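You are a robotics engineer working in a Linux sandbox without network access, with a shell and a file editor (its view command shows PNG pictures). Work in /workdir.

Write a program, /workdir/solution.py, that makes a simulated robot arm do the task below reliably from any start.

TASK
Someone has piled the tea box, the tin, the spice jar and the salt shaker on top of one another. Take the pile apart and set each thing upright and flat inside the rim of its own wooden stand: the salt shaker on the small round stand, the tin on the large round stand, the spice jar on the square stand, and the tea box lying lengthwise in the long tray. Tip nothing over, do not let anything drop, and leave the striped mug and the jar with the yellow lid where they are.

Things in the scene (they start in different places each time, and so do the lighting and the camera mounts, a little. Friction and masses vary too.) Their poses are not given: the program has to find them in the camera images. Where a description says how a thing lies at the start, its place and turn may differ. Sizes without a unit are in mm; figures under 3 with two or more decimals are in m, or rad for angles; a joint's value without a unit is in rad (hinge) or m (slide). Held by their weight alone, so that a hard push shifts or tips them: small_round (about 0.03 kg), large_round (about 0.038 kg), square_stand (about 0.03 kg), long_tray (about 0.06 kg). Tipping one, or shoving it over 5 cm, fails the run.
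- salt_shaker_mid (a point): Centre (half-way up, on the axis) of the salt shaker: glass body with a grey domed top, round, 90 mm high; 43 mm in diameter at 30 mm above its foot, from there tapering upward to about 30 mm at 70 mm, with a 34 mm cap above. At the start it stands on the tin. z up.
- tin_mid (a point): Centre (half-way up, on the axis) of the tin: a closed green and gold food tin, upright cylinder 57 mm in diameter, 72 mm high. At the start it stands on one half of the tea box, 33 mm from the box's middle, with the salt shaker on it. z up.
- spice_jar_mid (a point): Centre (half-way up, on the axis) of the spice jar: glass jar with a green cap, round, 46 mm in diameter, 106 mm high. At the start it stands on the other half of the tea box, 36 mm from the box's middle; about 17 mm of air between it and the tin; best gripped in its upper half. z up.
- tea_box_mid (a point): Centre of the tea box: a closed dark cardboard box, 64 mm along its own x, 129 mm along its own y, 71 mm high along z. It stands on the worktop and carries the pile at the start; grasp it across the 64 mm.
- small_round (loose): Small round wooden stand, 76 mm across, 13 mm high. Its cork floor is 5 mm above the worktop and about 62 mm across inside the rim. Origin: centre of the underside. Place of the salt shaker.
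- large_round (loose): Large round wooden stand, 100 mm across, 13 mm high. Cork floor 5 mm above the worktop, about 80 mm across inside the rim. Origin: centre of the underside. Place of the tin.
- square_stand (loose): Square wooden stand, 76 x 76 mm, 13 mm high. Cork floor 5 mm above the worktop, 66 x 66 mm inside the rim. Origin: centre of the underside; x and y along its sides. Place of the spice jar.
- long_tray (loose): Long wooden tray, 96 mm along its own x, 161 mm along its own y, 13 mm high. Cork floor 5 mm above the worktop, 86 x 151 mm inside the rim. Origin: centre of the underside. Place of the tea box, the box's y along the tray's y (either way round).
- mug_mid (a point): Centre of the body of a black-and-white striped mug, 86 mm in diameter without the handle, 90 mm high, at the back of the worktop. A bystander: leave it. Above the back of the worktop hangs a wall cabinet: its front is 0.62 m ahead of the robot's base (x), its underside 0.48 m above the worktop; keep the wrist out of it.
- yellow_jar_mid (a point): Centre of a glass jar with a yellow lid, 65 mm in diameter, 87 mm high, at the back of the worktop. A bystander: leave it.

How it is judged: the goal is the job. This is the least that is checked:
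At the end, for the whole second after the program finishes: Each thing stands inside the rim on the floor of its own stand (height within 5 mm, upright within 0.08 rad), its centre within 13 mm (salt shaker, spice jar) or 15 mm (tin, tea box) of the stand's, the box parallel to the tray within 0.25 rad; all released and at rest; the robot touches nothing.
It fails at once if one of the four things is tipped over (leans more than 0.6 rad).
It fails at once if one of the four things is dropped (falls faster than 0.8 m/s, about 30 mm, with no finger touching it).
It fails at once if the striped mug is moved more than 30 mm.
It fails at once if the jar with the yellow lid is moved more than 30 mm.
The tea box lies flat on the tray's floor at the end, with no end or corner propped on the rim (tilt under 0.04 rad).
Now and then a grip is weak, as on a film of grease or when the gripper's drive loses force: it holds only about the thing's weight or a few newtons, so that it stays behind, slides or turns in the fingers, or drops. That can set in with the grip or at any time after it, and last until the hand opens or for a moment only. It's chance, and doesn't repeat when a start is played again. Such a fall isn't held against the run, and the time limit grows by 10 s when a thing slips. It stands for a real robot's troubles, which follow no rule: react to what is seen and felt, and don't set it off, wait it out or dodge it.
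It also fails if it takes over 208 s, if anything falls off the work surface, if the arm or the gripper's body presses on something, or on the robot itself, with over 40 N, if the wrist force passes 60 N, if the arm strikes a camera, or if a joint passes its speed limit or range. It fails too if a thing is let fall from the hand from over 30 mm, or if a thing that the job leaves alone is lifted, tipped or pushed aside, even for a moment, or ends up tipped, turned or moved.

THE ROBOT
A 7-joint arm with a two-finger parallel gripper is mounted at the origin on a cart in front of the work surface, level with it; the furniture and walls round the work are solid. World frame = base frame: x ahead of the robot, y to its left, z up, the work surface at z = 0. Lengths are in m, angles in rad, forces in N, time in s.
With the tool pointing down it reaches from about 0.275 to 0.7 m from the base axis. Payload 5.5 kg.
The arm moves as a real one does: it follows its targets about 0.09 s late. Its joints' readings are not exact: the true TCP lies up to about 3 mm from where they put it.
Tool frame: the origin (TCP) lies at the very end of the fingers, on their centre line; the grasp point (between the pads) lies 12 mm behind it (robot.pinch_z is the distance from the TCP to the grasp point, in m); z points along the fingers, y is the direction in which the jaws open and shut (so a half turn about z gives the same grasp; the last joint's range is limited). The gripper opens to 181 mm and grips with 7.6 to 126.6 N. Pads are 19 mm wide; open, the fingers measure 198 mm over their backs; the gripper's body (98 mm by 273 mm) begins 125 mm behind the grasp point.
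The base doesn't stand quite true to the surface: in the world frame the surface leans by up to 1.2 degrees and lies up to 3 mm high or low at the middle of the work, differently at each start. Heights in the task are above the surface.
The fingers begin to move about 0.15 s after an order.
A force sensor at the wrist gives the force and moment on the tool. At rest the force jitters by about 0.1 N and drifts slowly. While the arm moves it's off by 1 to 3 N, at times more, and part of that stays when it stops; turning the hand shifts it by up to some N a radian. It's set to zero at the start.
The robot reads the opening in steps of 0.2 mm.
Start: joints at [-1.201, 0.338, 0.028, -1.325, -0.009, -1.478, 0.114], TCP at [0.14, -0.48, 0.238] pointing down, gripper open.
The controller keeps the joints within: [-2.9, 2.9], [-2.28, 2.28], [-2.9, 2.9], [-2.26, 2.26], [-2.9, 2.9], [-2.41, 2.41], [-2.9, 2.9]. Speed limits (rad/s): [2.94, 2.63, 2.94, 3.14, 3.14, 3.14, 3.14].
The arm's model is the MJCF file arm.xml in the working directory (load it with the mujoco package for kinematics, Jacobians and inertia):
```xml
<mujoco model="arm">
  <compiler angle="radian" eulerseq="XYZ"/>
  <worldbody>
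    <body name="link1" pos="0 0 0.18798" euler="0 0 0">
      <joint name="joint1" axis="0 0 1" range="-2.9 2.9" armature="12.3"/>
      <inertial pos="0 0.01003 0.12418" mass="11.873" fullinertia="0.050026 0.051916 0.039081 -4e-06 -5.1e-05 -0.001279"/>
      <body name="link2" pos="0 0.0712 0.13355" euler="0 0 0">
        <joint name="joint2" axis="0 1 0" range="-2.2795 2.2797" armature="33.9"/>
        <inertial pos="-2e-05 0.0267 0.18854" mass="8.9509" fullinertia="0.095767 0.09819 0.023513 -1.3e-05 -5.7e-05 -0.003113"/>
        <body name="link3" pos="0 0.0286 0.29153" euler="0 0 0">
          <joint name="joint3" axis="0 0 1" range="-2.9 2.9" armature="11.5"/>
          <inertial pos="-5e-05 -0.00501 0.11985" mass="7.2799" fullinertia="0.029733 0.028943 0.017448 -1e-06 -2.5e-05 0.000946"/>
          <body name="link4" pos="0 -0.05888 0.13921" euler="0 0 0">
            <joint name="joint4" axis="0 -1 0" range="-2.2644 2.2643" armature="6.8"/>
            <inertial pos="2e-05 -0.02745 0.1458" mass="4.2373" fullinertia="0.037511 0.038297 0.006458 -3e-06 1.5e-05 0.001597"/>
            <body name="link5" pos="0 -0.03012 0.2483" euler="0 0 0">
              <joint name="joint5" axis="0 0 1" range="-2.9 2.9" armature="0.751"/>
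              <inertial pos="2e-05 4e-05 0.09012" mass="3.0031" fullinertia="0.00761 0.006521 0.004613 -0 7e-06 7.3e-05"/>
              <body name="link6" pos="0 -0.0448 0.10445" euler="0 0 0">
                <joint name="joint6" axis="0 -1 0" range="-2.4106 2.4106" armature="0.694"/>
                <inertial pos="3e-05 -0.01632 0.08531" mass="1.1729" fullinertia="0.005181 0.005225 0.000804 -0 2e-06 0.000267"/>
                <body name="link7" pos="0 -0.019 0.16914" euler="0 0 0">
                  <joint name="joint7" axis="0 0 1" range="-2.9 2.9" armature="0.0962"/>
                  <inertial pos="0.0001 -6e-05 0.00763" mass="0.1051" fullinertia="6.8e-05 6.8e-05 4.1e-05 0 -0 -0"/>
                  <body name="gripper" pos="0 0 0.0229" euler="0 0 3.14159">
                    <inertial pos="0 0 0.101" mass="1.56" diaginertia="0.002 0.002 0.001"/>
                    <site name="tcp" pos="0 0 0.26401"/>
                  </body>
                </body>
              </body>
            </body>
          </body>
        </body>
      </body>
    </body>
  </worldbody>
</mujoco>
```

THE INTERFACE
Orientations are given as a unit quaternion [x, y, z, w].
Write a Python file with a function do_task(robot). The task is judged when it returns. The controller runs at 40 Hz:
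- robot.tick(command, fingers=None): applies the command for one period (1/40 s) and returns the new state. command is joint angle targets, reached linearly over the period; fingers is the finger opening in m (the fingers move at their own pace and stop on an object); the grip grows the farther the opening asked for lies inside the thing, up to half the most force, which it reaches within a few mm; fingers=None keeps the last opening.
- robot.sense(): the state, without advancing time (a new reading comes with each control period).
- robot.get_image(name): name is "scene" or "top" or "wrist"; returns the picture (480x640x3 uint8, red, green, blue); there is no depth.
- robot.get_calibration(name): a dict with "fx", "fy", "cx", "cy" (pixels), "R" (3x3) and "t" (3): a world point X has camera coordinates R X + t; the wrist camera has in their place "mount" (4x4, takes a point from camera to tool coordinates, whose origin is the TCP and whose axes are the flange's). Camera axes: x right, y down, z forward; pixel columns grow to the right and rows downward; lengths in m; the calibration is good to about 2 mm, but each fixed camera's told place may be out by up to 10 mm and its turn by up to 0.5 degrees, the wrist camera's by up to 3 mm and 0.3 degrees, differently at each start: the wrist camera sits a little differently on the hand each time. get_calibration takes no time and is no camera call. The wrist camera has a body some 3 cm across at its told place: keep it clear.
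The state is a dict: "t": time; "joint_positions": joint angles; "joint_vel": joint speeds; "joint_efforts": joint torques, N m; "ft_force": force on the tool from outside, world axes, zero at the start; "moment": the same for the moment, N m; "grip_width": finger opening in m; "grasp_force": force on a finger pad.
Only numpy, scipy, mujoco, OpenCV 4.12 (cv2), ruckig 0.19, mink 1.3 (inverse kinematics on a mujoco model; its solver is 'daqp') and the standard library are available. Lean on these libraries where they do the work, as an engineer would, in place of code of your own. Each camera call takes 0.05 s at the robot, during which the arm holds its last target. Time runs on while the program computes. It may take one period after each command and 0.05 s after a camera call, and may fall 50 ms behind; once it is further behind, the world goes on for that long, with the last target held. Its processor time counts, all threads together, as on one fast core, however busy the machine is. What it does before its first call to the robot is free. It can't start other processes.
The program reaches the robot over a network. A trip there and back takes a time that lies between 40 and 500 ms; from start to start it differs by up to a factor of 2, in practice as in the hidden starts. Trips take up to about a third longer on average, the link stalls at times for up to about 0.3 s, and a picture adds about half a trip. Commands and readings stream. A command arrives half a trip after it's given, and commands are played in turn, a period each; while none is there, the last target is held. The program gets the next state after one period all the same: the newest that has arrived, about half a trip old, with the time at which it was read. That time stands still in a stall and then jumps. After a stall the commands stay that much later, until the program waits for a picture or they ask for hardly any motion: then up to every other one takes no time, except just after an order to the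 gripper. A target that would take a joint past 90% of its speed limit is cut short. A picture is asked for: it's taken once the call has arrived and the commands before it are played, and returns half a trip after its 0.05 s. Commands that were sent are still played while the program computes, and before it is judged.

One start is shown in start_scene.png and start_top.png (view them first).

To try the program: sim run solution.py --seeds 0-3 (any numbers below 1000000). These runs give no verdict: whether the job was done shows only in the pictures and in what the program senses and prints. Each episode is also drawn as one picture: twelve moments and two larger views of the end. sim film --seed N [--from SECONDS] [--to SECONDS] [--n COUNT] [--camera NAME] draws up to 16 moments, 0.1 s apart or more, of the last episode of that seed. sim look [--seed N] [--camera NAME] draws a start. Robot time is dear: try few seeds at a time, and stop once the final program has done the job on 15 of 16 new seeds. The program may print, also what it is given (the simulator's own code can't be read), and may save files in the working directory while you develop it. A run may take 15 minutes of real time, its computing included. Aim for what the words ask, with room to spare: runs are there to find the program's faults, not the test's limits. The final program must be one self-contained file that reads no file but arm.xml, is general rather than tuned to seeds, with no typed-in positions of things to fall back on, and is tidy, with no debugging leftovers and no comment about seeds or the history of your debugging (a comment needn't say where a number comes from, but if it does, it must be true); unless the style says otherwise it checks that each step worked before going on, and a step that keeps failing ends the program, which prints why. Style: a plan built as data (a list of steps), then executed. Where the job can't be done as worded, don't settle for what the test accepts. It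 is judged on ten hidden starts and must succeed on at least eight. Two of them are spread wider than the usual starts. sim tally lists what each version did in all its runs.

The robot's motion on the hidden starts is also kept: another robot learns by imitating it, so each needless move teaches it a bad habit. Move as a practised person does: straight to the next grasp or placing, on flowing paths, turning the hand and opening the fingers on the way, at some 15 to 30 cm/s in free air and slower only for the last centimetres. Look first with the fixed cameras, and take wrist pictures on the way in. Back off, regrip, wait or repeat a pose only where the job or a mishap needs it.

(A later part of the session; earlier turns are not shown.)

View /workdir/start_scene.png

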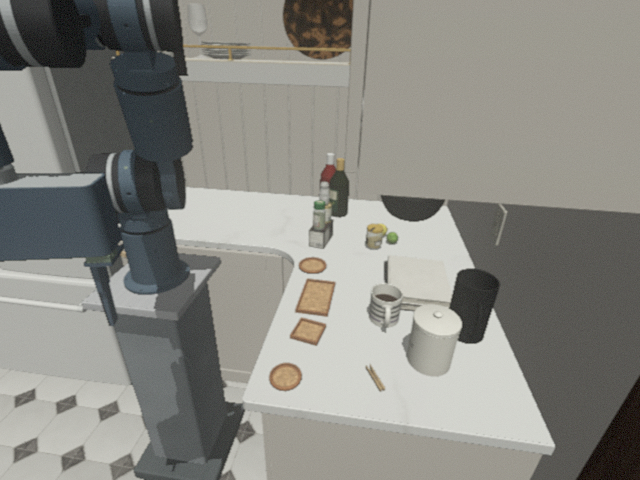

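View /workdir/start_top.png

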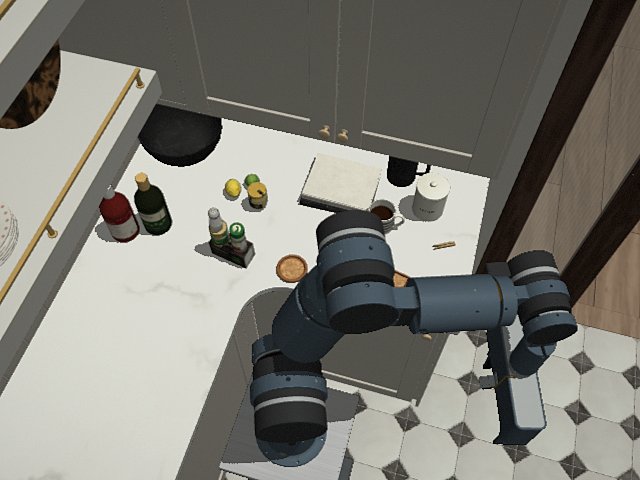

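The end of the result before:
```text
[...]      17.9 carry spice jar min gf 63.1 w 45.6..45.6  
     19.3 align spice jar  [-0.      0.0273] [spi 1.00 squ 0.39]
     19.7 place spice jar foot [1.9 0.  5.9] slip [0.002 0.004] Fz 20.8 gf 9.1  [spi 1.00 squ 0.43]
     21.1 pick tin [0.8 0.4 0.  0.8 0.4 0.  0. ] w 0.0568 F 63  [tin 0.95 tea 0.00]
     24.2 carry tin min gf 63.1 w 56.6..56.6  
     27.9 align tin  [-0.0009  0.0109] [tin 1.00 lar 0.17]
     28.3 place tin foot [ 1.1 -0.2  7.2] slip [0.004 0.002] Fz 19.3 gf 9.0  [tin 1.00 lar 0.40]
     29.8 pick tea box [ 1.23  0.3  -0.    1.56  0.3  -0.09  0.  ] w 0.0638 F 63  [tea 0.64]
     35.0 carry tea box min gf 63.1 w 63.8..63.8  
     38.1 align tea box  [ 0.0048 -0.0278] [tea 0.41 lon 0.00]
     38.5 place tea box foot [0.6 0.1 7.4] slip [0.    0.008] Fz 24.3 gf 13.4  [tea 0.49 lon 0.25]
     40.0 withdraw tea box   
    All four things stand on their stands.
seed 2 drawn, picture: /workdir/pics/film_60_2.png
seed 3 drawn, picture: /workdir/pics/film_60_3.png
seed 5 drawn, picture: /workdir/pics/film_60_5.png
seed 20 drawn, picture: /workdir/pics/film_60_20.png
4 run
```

```bash
cd /workdir && cat -n solution.py | sed -n 1,560p
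```

View /workdir/pics/film_60_2.png

```text
     1	"""Take the pile apart and set each thing on its own wooden stand.
     2	
     3	The fixed cameras give the rough layout. Wrist pictures taken on the way in refine it, by
     4	fitting the known outlines to edges. Each grip is chosen against a collision model of the arm
     5	and the kitchen, and each thing is set down by touch. PLAN, at the end, lists the steps.
     6	"""
     7	import contextlib
     8	import functools
     9	import itertools
    10	from collections import Counter, deque, namedtuple
    11	
    12	import cv2
    13	import mink
    14	import mujoco
    15	import numpy as np
    16	from scipy import ndimage, signal, spatial
    17	from scipy.spatial.transform import Rotation
    18	
    19	cv2.setNumThreads(1)
    20	
    21	# ------------------------------------------------------------------------------ the things
    22	
    23	
    24	class Shape(namedtuple("Shape", "width length height round")):
    25	    """An upright cylinder or box."""
    26	
    27	    def outline(self, yaw=0.0, spacing=0.004):
    28	        """Points round the footprint, and the outward normal at each."""
    29	        half = np.array([self.width, self.length]) / 2
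    30	        if self.round:
    31	            angle = np.linspace(0, 2 * np.pi, 60, endpoint=False)
    32	            normals = np.c_[np.cos(angle), np.sin(angle)]
    33	            return normals * half, normals
    34	        points, normals = [], []
    35	        for normal in np.array([[1, 0], [0, 1], [-1, 0], [0, -1]]):
    36	            along = half * [-normal[1], normal[0]]
    37	            for u in np.linspace(-1, 1, int(2 * np.linalg.norm(along) / spacing) + 2)[1:-1]:
    38	                points.append(half * normal + u * along)
    39	                normals.append(normal)
    40	        return np.array(points) @ turn(yaw)[:2, :2].T, np.array(normals) @ turn(yaw)[:2, :2].T
    41	
    42	    def polygon(self, yaw=0.0):
    43	        if self.round:
    44	            return self.outline()[0][::2]
    45	        corners = np.array([[1, 1], [-1, 1], [-1, -1], [1, -1]]) * [self.width, self.length] / 2
    46	        return corners @ turn(yaw)[:2, :2].T
    47	
    48	    def yaws(self, step):
    49	        """The turns, about `step` apart, at which the footprint looks different."""
    50	        if self.round:
    51	            return np.zeros(1)
    52	        return np.arange(0, np.pi / 2 if self.width == self.length else np.pi, step)
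    53	
    54	
    55	def disc(diameter, height=0.0):
    56	    return Shape(diameter, diameter, height, True)
    57	
    58	
    59	SALT, JAR, TIN, BOX = THINGS = ("salt shaker", "spice jar", "tin", "tea box")
    60	SMALL, SQUARE, LARGE, TRAY = STANDS = ("small stand", "square stand", "large stand", "long tray")
    61	STAND_OF = dict(zip(THINGS, STANDS))
    62	SHAPES = {
    63	    SALT: disc(0.043, 0.090), JAR: disc(0.046, 0.106), TIN: disc(0.057, 0.072),
    64	    BOX: Shape(0.064, 0.129, 0.071, False),
    65	    SMALL: disc(0.076, 0.013), SQUARE: Shape(0.076, 0.076, 0.013, False),
    66	    LARGE: disc(0.100, 0.013), TRAY: Shape(0.096, 0.161, 0.013, False),
    67	}
    68	CORK = 0.005                # a stand's floor above the worktop
    69	PLAY = {SALT: 0.0095, JAR: 0.010, TIN: 0.0115, BOX: 0.011}     # off centre at which it meets the rim
    70	# Each thing's place in the pile: along the box, and its foot above the worktop.
    71	IN_PILE = {BOX: (0.0, 0.0), TIN: (-0.033, 0.071), JAR: (0.036, 0.071), SALT: (-0.033, 0.143)}
    72	GRIP_HEIGHT = {SALT: 0.074, JAR: 0.072, TIN: 0.040, BOX: 0.040}    # grasp point above the foot
    73	GRIP_WIDTH = {SALT: 0.033, JAR: 0.046, TIN: 0.057, BOX: 0.064}
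    74	HOLE_RING = 0.00602         # radius of the ring of six holes in the shaker's dome
    75	WORK_AREA = (np.array([0.28, -0.44]), np.array([0.68, 0.62]))
    76	
    77	
    78	class Mishap(Exception):
    79	    """A step did not work; the message says why."""
    80	
    81	
    82	def turn(yaw):
    83	    cos, sin = np.cos(yaw), np.sin(yaw)
    84	    return np.array([[cos, -sin, 0], [sin, cos, 0], [0, 0, 1]])
    85	
    86	
    87	def nearest_turn(yaw, reference, period):
    88	    return reference + (yaw - reference + period / 2) % period - period / 2
    89	
    90	
    91	def peak(array):
    92	    return np.unravel_index(array.argmax(), array.shape)
    93	
    94	
    95	# ------------------------------------------------------------------------------- pictures
    96	# Colour cues take red, green and blue relative to the lit worktop and return 0 to 1.
    97	
    98	
    99	def ramp(value, zero, one):
   100	    return np.clip((value - zero) / (one - zero), 0, 1)
   101	
   102	
   103	def redness(r, g, b):
   104	    return (r - g) / np.maximum(r - b, 0.01)
   105	
   106	
   107	def wood(r, g, b):
   108	    hue = redness(r, g, b)
   109	    return ramp((r - b) / (r + 0.08), 0.12, 0.24) * ramp(hue, 0.22, 0.34) * ramp(hue, 0.9, 0.75)
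   110	
   111	
   112	def green(r, g, b):
   113	    return ramp((g - np.maximum(r, b)) / (g + 0.1), 0.05, 0.2) * ramp(g - r, 0.03, 0.1)
   114	
   115	
   116	def gold(r, g, b):
   117	    return (ramp((g - b) / (g + 0.1), 0.08, 0.2) * ramp(redness(r, g, b), 0.45, 0.3)
   118	            * ramp(g - r, 0.08, 0.03) * ramp(g, 0.2, 0.4))
   119	
   120	
   121	def dark(r, g, b):
   122	    return ramp(g, 0.5, 0.3) * (1 - 0.8 * wood(r, g, b))
   123	
   124	
   125	def bright(r, g, b):
   126	    return ramp(np.minimum(r, b), 0.72, 0.88)
   127	
   128	
   129	def ground(r, g, b):
   130	    return np.maximum(bright(r, g, b), wood(r, g, b))
   131	
   132	
   133	def solid(r, g, b):
   134	    return 1 - ground(r, g, b)
   135	
   136	
   137	def stand_evidence(r, g, b):
   138	    """For wood, against bare worktop, and slightly against whatever may hide either."""
   139	    return 1.25 * wood(r, g, b) - 0.25 - 0.75 * bright(r, g, b)
   140	
   141	
   142	# For each material, the mix of red, green and blue that falls at its edge.
   143	EDGE_MIX = {wood: (0.2, 0, -1), dark: (-0.3, -0.4, -0.3), green: (-0.8, 1, -0.2),
   144	            gold: (-0.45, 1, -0.55)}
   145	
   146	
   147	class Grid:
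   148	    """A horizontal lattice of world points on which templates are matched."""
   149	
   150	    def __init__(self, low, high, step):
   151	        self.step = step
   152	        axes = [np.arange(a, b, step) for a, b in zip(low, high)]
   153	        self.xy = np.stack(np.meshgrid(*axes, indexing="ij"), -1)
   154	
   155	    def distance(self, xy):
   156	        return np.linalg.norm(self.xy - xy[:2], axis=-1)
   157	
   158	    def match(self, cue_map, shape, yaw=0.0, along=0.0):
   159	        """The mean of the map under the shape, which is set `along` its own y off each point."""
   160	        return cv2.filter2D(cue_map, -1, stamp(shape, yaw, along, self.step),
   161	                            borderType=cv2.BORDER_CONSTANT)
   162	
   163	
   164	@functools.cache
   165	def stamp(shape, yaw, along, step):
   166	    cells = (shape.polygon(yaw) + along * turn(yaw)[:2, 1])[:, ::-1] / step
   167	    half = np.ceil(np.abs(cells).max(0)).astype(int)
   168	    fine = np.zeros((2 * half[::-1] + 1) * 4, np.float32)
   169	    cv2.fillConvexPoly(fine, np.int32(((cells + half + 0.5) * 4 - 0.5) * 16), 1, shift=4)
   170	    kernel = cv2.resize(fine, None, fx=0.25, fy=0.25, interpolation=cv2.INTER_AREA)
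   171	    return kernel / kernel.sum()
   172	
   173	
   174	class View:
   175	    """A picture, with the camera's pose (camera to world) and the worktop's colour in it."""
   176	
   177	    def __init__(self, image, calibration, rotation, origin):
   178	        self.image = image.astype(np.float32)
   179	        self.focal = np.array([calibration["fx"], calibration["fy"]])
   180	        self.centre = np.array([calibration["cx"], calibration["cy"]])
   181	        self.rotation, self.origin = rotation, origin
   182	        self.robot = np.zeros(image.shape[:2], np.uint8)        # set where the robot is in the way
   183	
   184	    def balance(self, pixels):
   185	        """Scale the colours so that the lit worktop, a good part of the pixels, is 1, 1, 1."""
   186	        colours = self.sample(pixels)[self.shows(pixels)]
   187	        level = colours.sum(1)
   188	        low, high = np.percentile(level, [70, 92])
   189	        self.image /= colours[(level >= low) & (level <= high)].mean(0)
   190	
   191	    def project(self, points):
   192	        local = (points - self.origin) @ self.rotation
   193	        return local[..., :2] / np.maximum(local[..., 2:], 1e-3) * self.focal + self.centre
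   194	
   195	    def pixels(self, grid, z):
   196	        return self.project(np.dstack([grid.xy, np.full(grid.xy.shape[:2], z)]))
   197	
   198	    def sample(self, pixels):
   199	        return cv2.remap(self.image, np.float32(pixels), None, cv2.INTER_LINEAR)
   200	
   201	    def shows(self, pixels, mask=None):
   202	        mask = self.robot if mask is None else mask
   203	        return cv2.remap(mask, np.float32(pixels), None, cv2.INTER_NEAREST, borderValue=1) == 0
   204	
   205	    def cue_map(self, cue, grid, z, unseen=0.0, mask=None):
   206	        pixels = self.pixels(grid, z)
   207	        return np.float32(np.where(self.shows(pixels, mask), cue(*cv2.split(self.sample(pixels))), unseen))
   208	
   209	    def paint(self, mask, points, value, border=0):
   210	        """Fill the outline of the convex body that the world points span."""
   211	        hull = cv2.convexHull(np.int32(self.project(points).round()))
   212	        cv2.fillConvexPoly(mask, hull, value)
   213	        if border:
   214	            cv2.polylines(mask, [hull], True, value, 2 * border + 1)
   215	
   216	
   217	def find_stands(views):
   218	    """Rough x, y and yaw of the four stands, and the area (m2) by which this reading leads."""
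   219	    grid = Grid(*WORK_AREA, 0.005)
   220	    maps = [view.cue_map(stand_evidence, grid, 0.008, -0.2) for view in views]
   221	    fits, scores = {}, {}
   222	    for name in STANDS:
   223	        shape = SHAPES[name]
   224	        fits[name] = np.array([[grid.match(m, shape, yaw) for yaw in shape.yaws(0.26)] for m in maps])
   225	        best = np.maximum(fits[name].max(1), 0) * cv2.contourArea(np.float32(shape.polygon()))
   226	        # The cameras disagree by some millimetres, so each may shift its own best fit.
   227	        scores[name] = (ndimage.maximum_filter(best, (1, 7, 7)) + 0.1 * best).sum(0)
   228	
   229	    def pose(name, site):
   230	        near = grid.distance(grid.xy[peak(scores[name] * site)]) < 0.02
   231	        _, yaw, cell = peak(fits[name][:, :, near])
   232	        return np.r_[grid.xy[near][cell], SHAPES[name].yaws(0.26)[yaw]]
   233	
   234	    poses = {TRAY: pose(TRAY, 1)}
   235	    from_tray = np.abs((grid.xy - poses[TRAY][:2]) @ turn(poses[TRAY][2])[:2, :2])
   236	    free = (from_tray > np.array(SHAPES[TRAY][:2]) / 2 + 0.035).any(-1)
   237	    sites = []
   238	    for _ in range(3):
   239	        distance = grid.distance(grid.xy[peak(fits[SMALL].max((0, 1)) * free)])
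   240	        sites.append(distance < 0.03)
   241	        free &= distance > 0.085
   242	    readings = sorted((sum(scores[name][site].max() for name, site in zip(order, sites)), order)
   243	                      for order in itertools.permutations((SMALL, SQUARE, LARGE)))
   244	    poses.update({name: pose(name, site) for name, site in zip(readings[-1][1], sites)})
   245	    return poses, readings[-1][0] - readings[-2][0]
   246	
   247	
   248	# What the pile looks like: cue, height, shape, place along the box, weight.
   249	PILE_LAYERS = [
   250	    (green, 0.172, disc(0.040), 0.036, 1.5), (gold, 0.143, disc(0.056), -0.033, 1.5),
   251	    (solid, 0.200, disc(0.024), -0.033, 0.5), (solid, 0.125, disc(0.036), 0.036, 0.5),
   252	    (solid, 0.110, disc(0.044), -0.033, 0.5), (dark, 0.071, SHAPES[BOX], 0.0, 0.5),
   253	    (solid, 0.005, SHAPES[BOX], 0.0, 2.25), (ground, 0.0, Shape(0.114, 0.189, 0, False), 0.0, 2.0),
   254	]
   255	
   256	
   257	def find_pile(views, grid, free, slack=3):
   258	    """Rough x, y and yaw of the box under the pile, the jar being towards its +y."""
   259	    yaws = np.arange(0, 2 * np.pi, np.pi / 8)
   260	    total = 0
   261	    for view in views:
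   262	        score = 0
   263	        for cue, z, shape, along, weight in PILE_LAYERS:
   264	            cue_map = weight * view.cue_map(cue, grid, z, 0.1 if cue in (green, gold) else 0.55)
   265	            turns = yaws if along else yaws[:len(yaws) // 2]
   266	            matches = [grid.match(cue_map, shape, yaw, along) for yaw in turns]
   267	            score = score + np.array(matches * (len(yaws) // len(turns)))
   268	        total = total + ndimage.maximum_filter(score, (1, slack, slack)) + 0.1 * score
   269	    yaw, i, j = peak(total * free)
   270	    return np.r_[grid.xy[i, j], yaws[yaw]]
   271	
   272	
   273	# Each body's top as the camera sees it; `sides` if its sides are of the same material.
   274	Face = namedtuple("Face", "shape material sides")
   275	FACES = {
   276	    JAR: Face(disc(0.0445), green, False), TIN: Face(disc(0.057), gold, False),
   277	    BOX: Face(Shape(0.061, 0.128, 0, False), dark, True),
   278	    SMALL: Face(disc(0.075), wood, True), SQUARE: Face(Shape(0.0763, 0.0763, 0, False), wood, True),
   279	    LARGE: Face(disc(0.099), wood, True), TRAY: Face(Shape(0.0964, 0.1614, 0, False), wood, True),
   280	}
   281	
   282	
   283	def find_edges(view, points, tangents, material, reach):
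   284	    """Search across an outline for the material's edge, up to `reach` pixels either way.
   285	
   286	    Returns the normals in the picture, the offsets along them, and which points found an edge.
   287	    """
   288	    pixels = view.project(points)
   289	    along = view.project(points + 1e-4 * tangents) - pixels
   290	    normals = np.c_[-along[:, 1], along[:, 0]] / np.linalg.norm(along, axis=1)[:, None]
   291	    steps = np.arange(-reach - 3, reach + 3.1, 0.5)
   292	    colours = view.sample(pixels[:, None] + steps[:, None] * normals[:, None])
   293	    light = colours ** 2.2      # a blurred edge is halfway up in light, not in pixel value
   294	    fall = -ndimage.gaussian_filter1d(light @ np.float32(EDGE_MIX[material]), 1.5, order=1)
   295	    if material is dark:        # glare and shadow change the level, so judge it along each line
   296	        level = np.percentile(colours[:, :len(steps) // 2, 1], 30, axis=1)
   297	        colours = colours * np.float32(0.23 / np.clip(level, 0.16, 0.42))[:, None, None]
   298	    inside = ndimage.uniform_filter1d(material(*cv2.split(colours)), 3)
   299	    score = fall[:, 6:-6] * inside[:, 1:-11] * (1 - inside[:, 11:-1])
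   300	    crest = (fall[:, 6:-6] >= fall[:, 5:-7]) & (fall[:, 6:-6] > fall[:, 7:-5])
   301	    best, rows = (score * crest).argmax(1) + 6, np.arange(len(points))
   302	    before, at, after = (fall[rows, best + k] for k in (-1, 0, 1))
< truncated lines 303-315 >
... 315	    on_grey = (np.abs(r - b) < 0.2 * around + 0.03) & (around > 0.15)
   316	    spots = np.argwhere((depth == ndimage.maximum_filter(depth, 5)) & (depth > 0.025) & on_grey)
   317	    spots = spots[np.argsort(-depth[tuple(spots.T)])[:250]]
   318	    places, strength = spots @ [1, 1j], np.minimum(depth[tuple(spots.T)], 0.08)
   319	    best, best_score = None, 0
   320	    spacing = np.abs(np.abs(places[:, None] - places) / (HOLE_RING * scale) - 0.98)
   321	    for middle, first in np.argwhere(spacing < 0.2):
   322	        slots = places[middle] + (places[first] - places[middle]) * np.exp(1j * np.pi / 3 * np.arange(6))
   323	        misses = np.abs(slots[:, None] - places) / (HOLE_RING * scale)
   324	        hit = misses.min(1) < 0.22
   325	        ring = misses.argmin(1)[hit]
   326	        score = strength[middle] + strength[ring] @ (1 - 2 * misses.min(1)[hit])
   327	        if hit.sum() >= 5 and score > best_score:
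   328	            best, best_score = spots[ring], score
   329	    if best is None:
   330	        return None
   331	    padded = np.pad(depth, 2)
   332	    cores = [np.maximum(padded[i:i + 5, j:j + 5] - 0.5 * depth[i, j], 0) for i, j in best]
   333	    return (best + np.array([ndimage.center_of_mass(core) for core in cores]) - 2)[:, ::-1] + corner
   334	
   335	
   336	# ------------------------------------------------------------------------ where things are
   337	
   338	
   339	class World:
   340	    """A Gaussian estimate of the worktop's plane, the wrist camera's mount and every body.
   341	
   342	    A body's entries are x, y and z of the middle of its foot, and its yaw. "slip" is how far the
   343	    held thing has moved up, and turned, in the fingers; "shake" is the arm's error in one picture.
   344	    """
   345	
   346	    SPREAD = {"plane": [0.003, 0.012, 0.012], "mount": [0.002] * 3 + [0.003] * 3,
   347	              "shake": [0.0007] * 3, "slip": [1e-6] * 2, **{name: [1.0] * 4 for name in SHAPES}}
   348	
   349	    def __init__(self):
   350	        ends = np.cumsum([len(spread) for spread in self.SPREAD.values()])
   351	        self.index = {name: np.arange(end - len(spread), end)
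   352	                      for (name, spread), end in zip(self.SPREAD.items(), ends)}
   353	        self.mean = np.zeros(ends[-1])
   354	        self.cov = np.diag(np.concatenate(list(self.SPREAD.values())) ** 2)
   355	        self.held, self.hand = None, None       # the held thing, and the hand's level frame
   356	
   357	    def __getitem__(self, name):
   358	        return self.mean[self.index[name]]
   359	
   360	    def spread(self, name):
   361	        return np.sqrt(self.cov.diagonal()[self.index[name]])
   362	
   363	    def measured(self, name):
   364	        return self.spread(name)[:2].max() < 0.004
   365	
   366	    def loosen(self, name, spreads):
   367	        """Allow for a body's having been nudged."""
   368	        self.cov[self.index[name], self.index[name]] += np.square(spreads)
   369	
   370	    def reset(self, name, values, spreads, entries=slice(None)):
   371	        """Start some of a body's entries afresh, forgetting their ties to the rest."""
   372	        index = self.index[name][entries]
   373	        self.mean[index] = values
   374	        self.cov[index], self.cov[:, index] = 0, 0
   375	        self.cov[index, index] = np.square(spreads)
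   376	
   377	    def observe(self, terms, value, spread):
   378	        """Take in a linear measurement; `terms` maps names to their coefficients."""
   379	        row = np.zeros_like(self.mean)
   380	        for name, coefficients in terms.items():
   381	            row[self.index[name]] = coefficients
   382	        gain = self.cov @ row / (row @ self.cov @ row + spread ** 2)
   383	        self.mean += gain * (value - row @ self.mean)
   384	        self.cov -= np.outer(gain, row @ self.cov)
   385	
   386	    def put(self, name, pose, above_worktop, spread, height_spread=0.0005):
   387	        """Enter a body that has been found at x, y and yaw."""
   388	        self.reset(name, [*pose[:2], 0, pose[2]], [spread, spread, 1.0, 0.2])
   389	        self.observe({name: [0, 0, 1, 0], "plane": -self.plane_terms(pose)}, above_worktop,
   390	                     height_spread)
   391	
   392	    @staticmethod
   393	    def plane_terms(xy):
   394	        return np.r_[1, xy[:2] - np.mean(WORK_AREA, axis=0)]
   395	
   396	    def lean(self, name):
   397	        """The rotation that takes a body from plumb upright to how it stands or hangs."""
   398	        if name != self.held:
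   399	            return Rotation.from_rotvec([self["plane"][2], -self["plane"][1], 0]).as_matrix()
   400	        slant = np.cross([0, 0, 1], self.hand[:, 2])
   401	        return Rotation.from_rotvec(slant + self["slip"][1] * self.hand[:, 1]).as_matrix()
   402	
   403	    def foot(self, name):
   404	        if name != self.held:
   405	            return self[name][:3]
   406	        swing = GRIP_HEIGHT[name] * (self.hand[:, 2] - self.lean(name)[:, 2])
   407	        return self[name][:3] + self["slip"][0] * self.hand[:, 2] + swing
   408	
   409	    def top(self, name):
   410	        return self.foot(name) + SHAPES[name].height * self.lean(name)[:, 2]
   411	
   412	    def hull(self, name):
   413	        ring = SHAPES[name].polygon(self[name][3]) @ self.lean(name)[:, :2].T
   414	        return np.r_[ring + self.foot(name), ring + self.top(name)]
   415	
   416	
   417	class WristView(View):
   418	    """A wrist picture, in which bodies are found and to which the world is fitted."""
   419	
   420	    def __init__(self, image, calibration, tool, opening, world):
   421	        super().__init__(image, calibration, None, None)
   422	        self.mount, self.tool, self.opening, self.world = calibration["mount"], tool, opening, world
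   423	        world.reset("shake", 0, World.SPREAD["shake"])
   424	        self.aim()
   425	        self.paint(self.robot, self.from_tool((-0.03, 0.028), (-0.14, 0.14), (-0.137, -0.2)), 1)
   426	        self.palm = self.robot.copy()
   427	        for side in (-1, 1):
   428	            tip = self.from_tool((-0.0095, 0.0095), side * (opening / 2 + np.r_[0, 0.009]), [0])
   429	            root = self.from_tool((-0.0095, 0.016), side * (opening / 2 + np.r_[0, 0.02]), [-0.137])
   430	            self.paint(self.robot, np.r_[tip, root], 1, border=7)
   431	        self.balance(np.mgrid[4:640:8, 4:400:8].T)
   432	
   433	    def from_tool(self, xs, ys, zs):
   434	        return np.array(list(itertools.product(xs, ys, zs))) @ self.tool[:3, :3].T + self.tool[:3, 3]
   435	
   436	    def aim(self):
   437	        """Set the camera's pose from the hand's and the present estimate of the mount."""
   438	        camera, error = self.tool @ self.mount, self.world["mount"]
   439	        self.origin = camera[:3, 3] + camera[:3, :3] @ error[:3] + self.world["shake"]
   440	        self.rotation = camera[:3, :3] @ Rotation.from_rotvec(error[3:]).as_matrix()
   441	
   442	    def search(self, name, reach):
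   443	        """Move a body to the best match of its top within `reach`; returns the match, up to 1."""
   444	        world, pose, top = self.world, self.world[name], self.world.top(name)
   445	        if name == SALT:
   446	            holes = find_holes(self, top, reach)
   447	            if holes is None:
   448	                return 0.0
   449	            ray = self.rotation @ np.r_[(holes.mean(0) - self.centre) / self.focal, 1]
   450	            seen = self.origin + ray * (top - self.origin)[2] / ray[2]
   451	            world.reset(name, pose[:2] + (seen - top)[:2], [0.005] * 2, [0, 1])
   452	            return len(holes) / 6
   453	        shape, material, _ = FACES[name]
   454	        extent = reach + shape.length * 0.7
   455	        grid = Grid(pose[:2] - extent, pose[:2] + extent, 0.0025)
   456	        yaws = shape.yaws(0.13)
   457	        if name in STANDS:
   458	            cue_map = self.cue_map(stand_evidence, grid, top[2], 0.3, self.cover())
   459	            scores = np.array([grid.match(cue_map, shape, yaw) for yaw in yaws])
   460	        else:       # the material inside the shape, and not in a band of the same area round it
   461	            cue_map = self.cue_map(material, grid, top[2], 0.3)
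   462	            wider = shape._replace(width=shape.width * 1.4, length=shape.length * 1.4)
   463	            scores = np.array([1.6 * grid.match(cue_map, shape, yaw) - 1.2 * grid.match(cue_map, wider, yaw)
   464	                               for yaw in yaws])
   465	        near = (grid.distance(pose) < reach) & (grid.xy[..., 0] < WORK_AREA[1][0])
   466	        yaw, i, j = peak(np.where(near, scores, -1))
   467	        if scores[yaw, i, j] > 0.3:
   468	            world.reset(name, [*grid.xy[i, j], yaws[yaw]], [0.006, 0.006, 0.15], [0, 1, 3])
   469	        return scores[yaw, i, j]
   470	
   471	    def cover(self):
   472	        """A mask of the robot and the things."""
   473	        mask = self.robot.copy()
   474	        for thing in THINGS:
   475	            self.paint(mask, self.world.hull(thing), 1)
   476	        return mask
   477	
   478	    def stands_in_sight(self):
   479	        """The stands that are mostly in the picture; those not yet measured are searched for."""
   480	        cover = self.cover()
   481	        return [name for name in STANDS
   482	                if self.shows(self.project(self.outline_points(name)[0])[None], cover).mean() > 0.75
   483	                and (self.world.measured(name) or self.search(name, 0.035) > 0.5)]
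   484	
   485	    def outline_points(self, name):
   486	        """Points and tangents of the body's outline as the camera sees it."""
   487	        world, (shape, _, sides) = self.world, FACES[name]
   488	        ring, normals = shape.outline(world[name][3])
   489	        lean = world.lean(name)
   490	        points = ring @ lean[:, :2].T + world.top(name)
   491	        if sides:
   492	            facing = (normals * (self.origin - points)[:, :2]).sum(1) > 0
   493	            points[facing] -= SHAPES[name].height * lean[:, 2]
   494	            if name == BOX:     # its ends carry light labels and so show no clean edge
   495	                keep = ~facing | (np.abs(normals @ turn(world[BOX][3])[:2, 1]) < 0.5)
   496	                points, normals = points[keep], normals[keep]
   497	        return points, np.c_[-normals[:, 1], normals[:, 0], np.zeros(len(points))]
   498	
   499	    def measure(self, name, reach, hidden, holes):
   500	        """World points on a body, normals in the picture, and how far off along them it is seen."""
   501	        if name == SALT:
   502	            top = self.world.top(SALT)
   503	            outward = np.c_[holes - holes.mean(0), np.zeros(len(holes))] @ self.rotation.T * [1, 1, 0]
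   504	            points = top + HOLE_RING * outward / np.linalg.norm(outward, axis=1)[:, None]
   505	            normals = self.project(points) - self.project(top)
   506	            normals /= np.linalg.norm(normals, axis=1)[:, None]
   507	            return points, normals, ((holes - self.project(points)) * normals).sum(1)
   508	        points, tangents = self.outline_points(name)
   509	        normals, offsets, found = find_edges(self, points, tangents, FACES[name].material, reach)
   510	        pixels = self.project(points)[None]
   511	        cover = cv2.remap(hidden, np.float32(pixels), None, cv2.INTER_NEAREST)[0]
   512	        # The camera looks between the fingers, so they cannot hide what is between them.
   513	        between = np.abs((points - self.tool[:3, 3]) @ self.tool[:3, 1]) < self.opening / 2 + 0.002
   514	        found &= self.shows(pixels)[0] | (between & self.shows(pixels, self.palm)[0])
   515	        found &= cover <= self.world.top(name)[2] + 0.01
   516	        return points[found], normals[found], offsets[found]
   517	
   518	    def measure_fingers(self, reach):
   519	        """The same for the fingertips, whose known place shows the error of the camera's mount."""
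   520	        points, tangents = [], []
   521	        for side in (-1, 1):
   522	            inner = side * self.opening / 2
   523	            points += [self.from_tool(np.linspace(-0.007, 0.007, 8), [inner], [0]),
   524	                       self.from_tool([-0.0095], [inner], np.linspace(-0.02, -0.003, 8)),
   525	                       self.from_tool([0.0095], side * np.linspace(0.002, 0.006, 4) + inner, [0])]
   526	            tangents += [np.tile(-side * self.tool[:3, 0], (8, 1)),
   527	                         np.tile(-side * self.tool[:3, 2], (8, 1)), np.tile(-self.tool[:3, 1], (4, 1))]
   528	        points = np.concatenate(points)
   529	        normals, offsets, found = find_edges(self, points, np.concatenate(tangents), dark, reach)
   530	        return points[found], normals[found], offsets[found]
   531	
   532	    def rows(self, name, points, normals):
   533	        """How the points' places along their normals change with the world's entries."""
   534	        world = self.world
   535	        shifted = self.project(points[:, None] + 1e-5 * np.eye(3)) - self.project(points)[:, None]
   536	        slope = np.einsum("nij,nj->ni", shifted, normals) / 1e-5
   537	        rows = np.zeros((len(points), len(world.mean)))
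   538	        rows[:, world.index["mount"]] = -np.c_[
   539	            slope @ self.rotation, np.cross(points - self.origin, slope) @ self.rotation]
   540	        if name in SHAPES:
   541	            rows[:, world.index["shake"]] = -slope
   542	            rows[:, world.index[name]] = np.c_[slope, np.cross(points - world[name][:3], slope)[:, 2]]
   543	        if name == world.held:
   544	            _, jaws, up = world.hand.T
   545	            lever = points - world[name][:3] - GRIP_HEIGHT[name] * up
   546	            rows[:, world.index["slip"]] = np.c_[slope @ up, np.cross(lever, slope) @ jaws]
   547	        return rows
   548	
   549	    def fit(self, names, fingers=False):
   550	        """Fit the world to the bodies' outlines. Returns the share of each outline that agrees."""
   551	        world = self.world
   552	        prior, information = world.mean.copy(), np.linalg.inv(world.cov)
   553	        hidden = np.full(self.robot.shape, -1, np.float32)      # height of what covers each pixel
   554	        for name in sorted(THINGS, key=lambda name: world.top(name)[2]):
   555	            self.paint(hidden, world.hull(name), world.top(name)[2], border=3)
   556	        holes = find_holes(self, world.top(SALT), 0.025) if SALT in names else None
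   557	        names = [name for name in names if name != SALT or holes is not None]
   558	        agreement = Counter()
   559	        # Search no farther than a body may be off, so as not to take another edge for its own.
   560	        farthest = {name: 3 + 2500 * world.spread(name)[:2].max() + 12 * (name == world.held)
```

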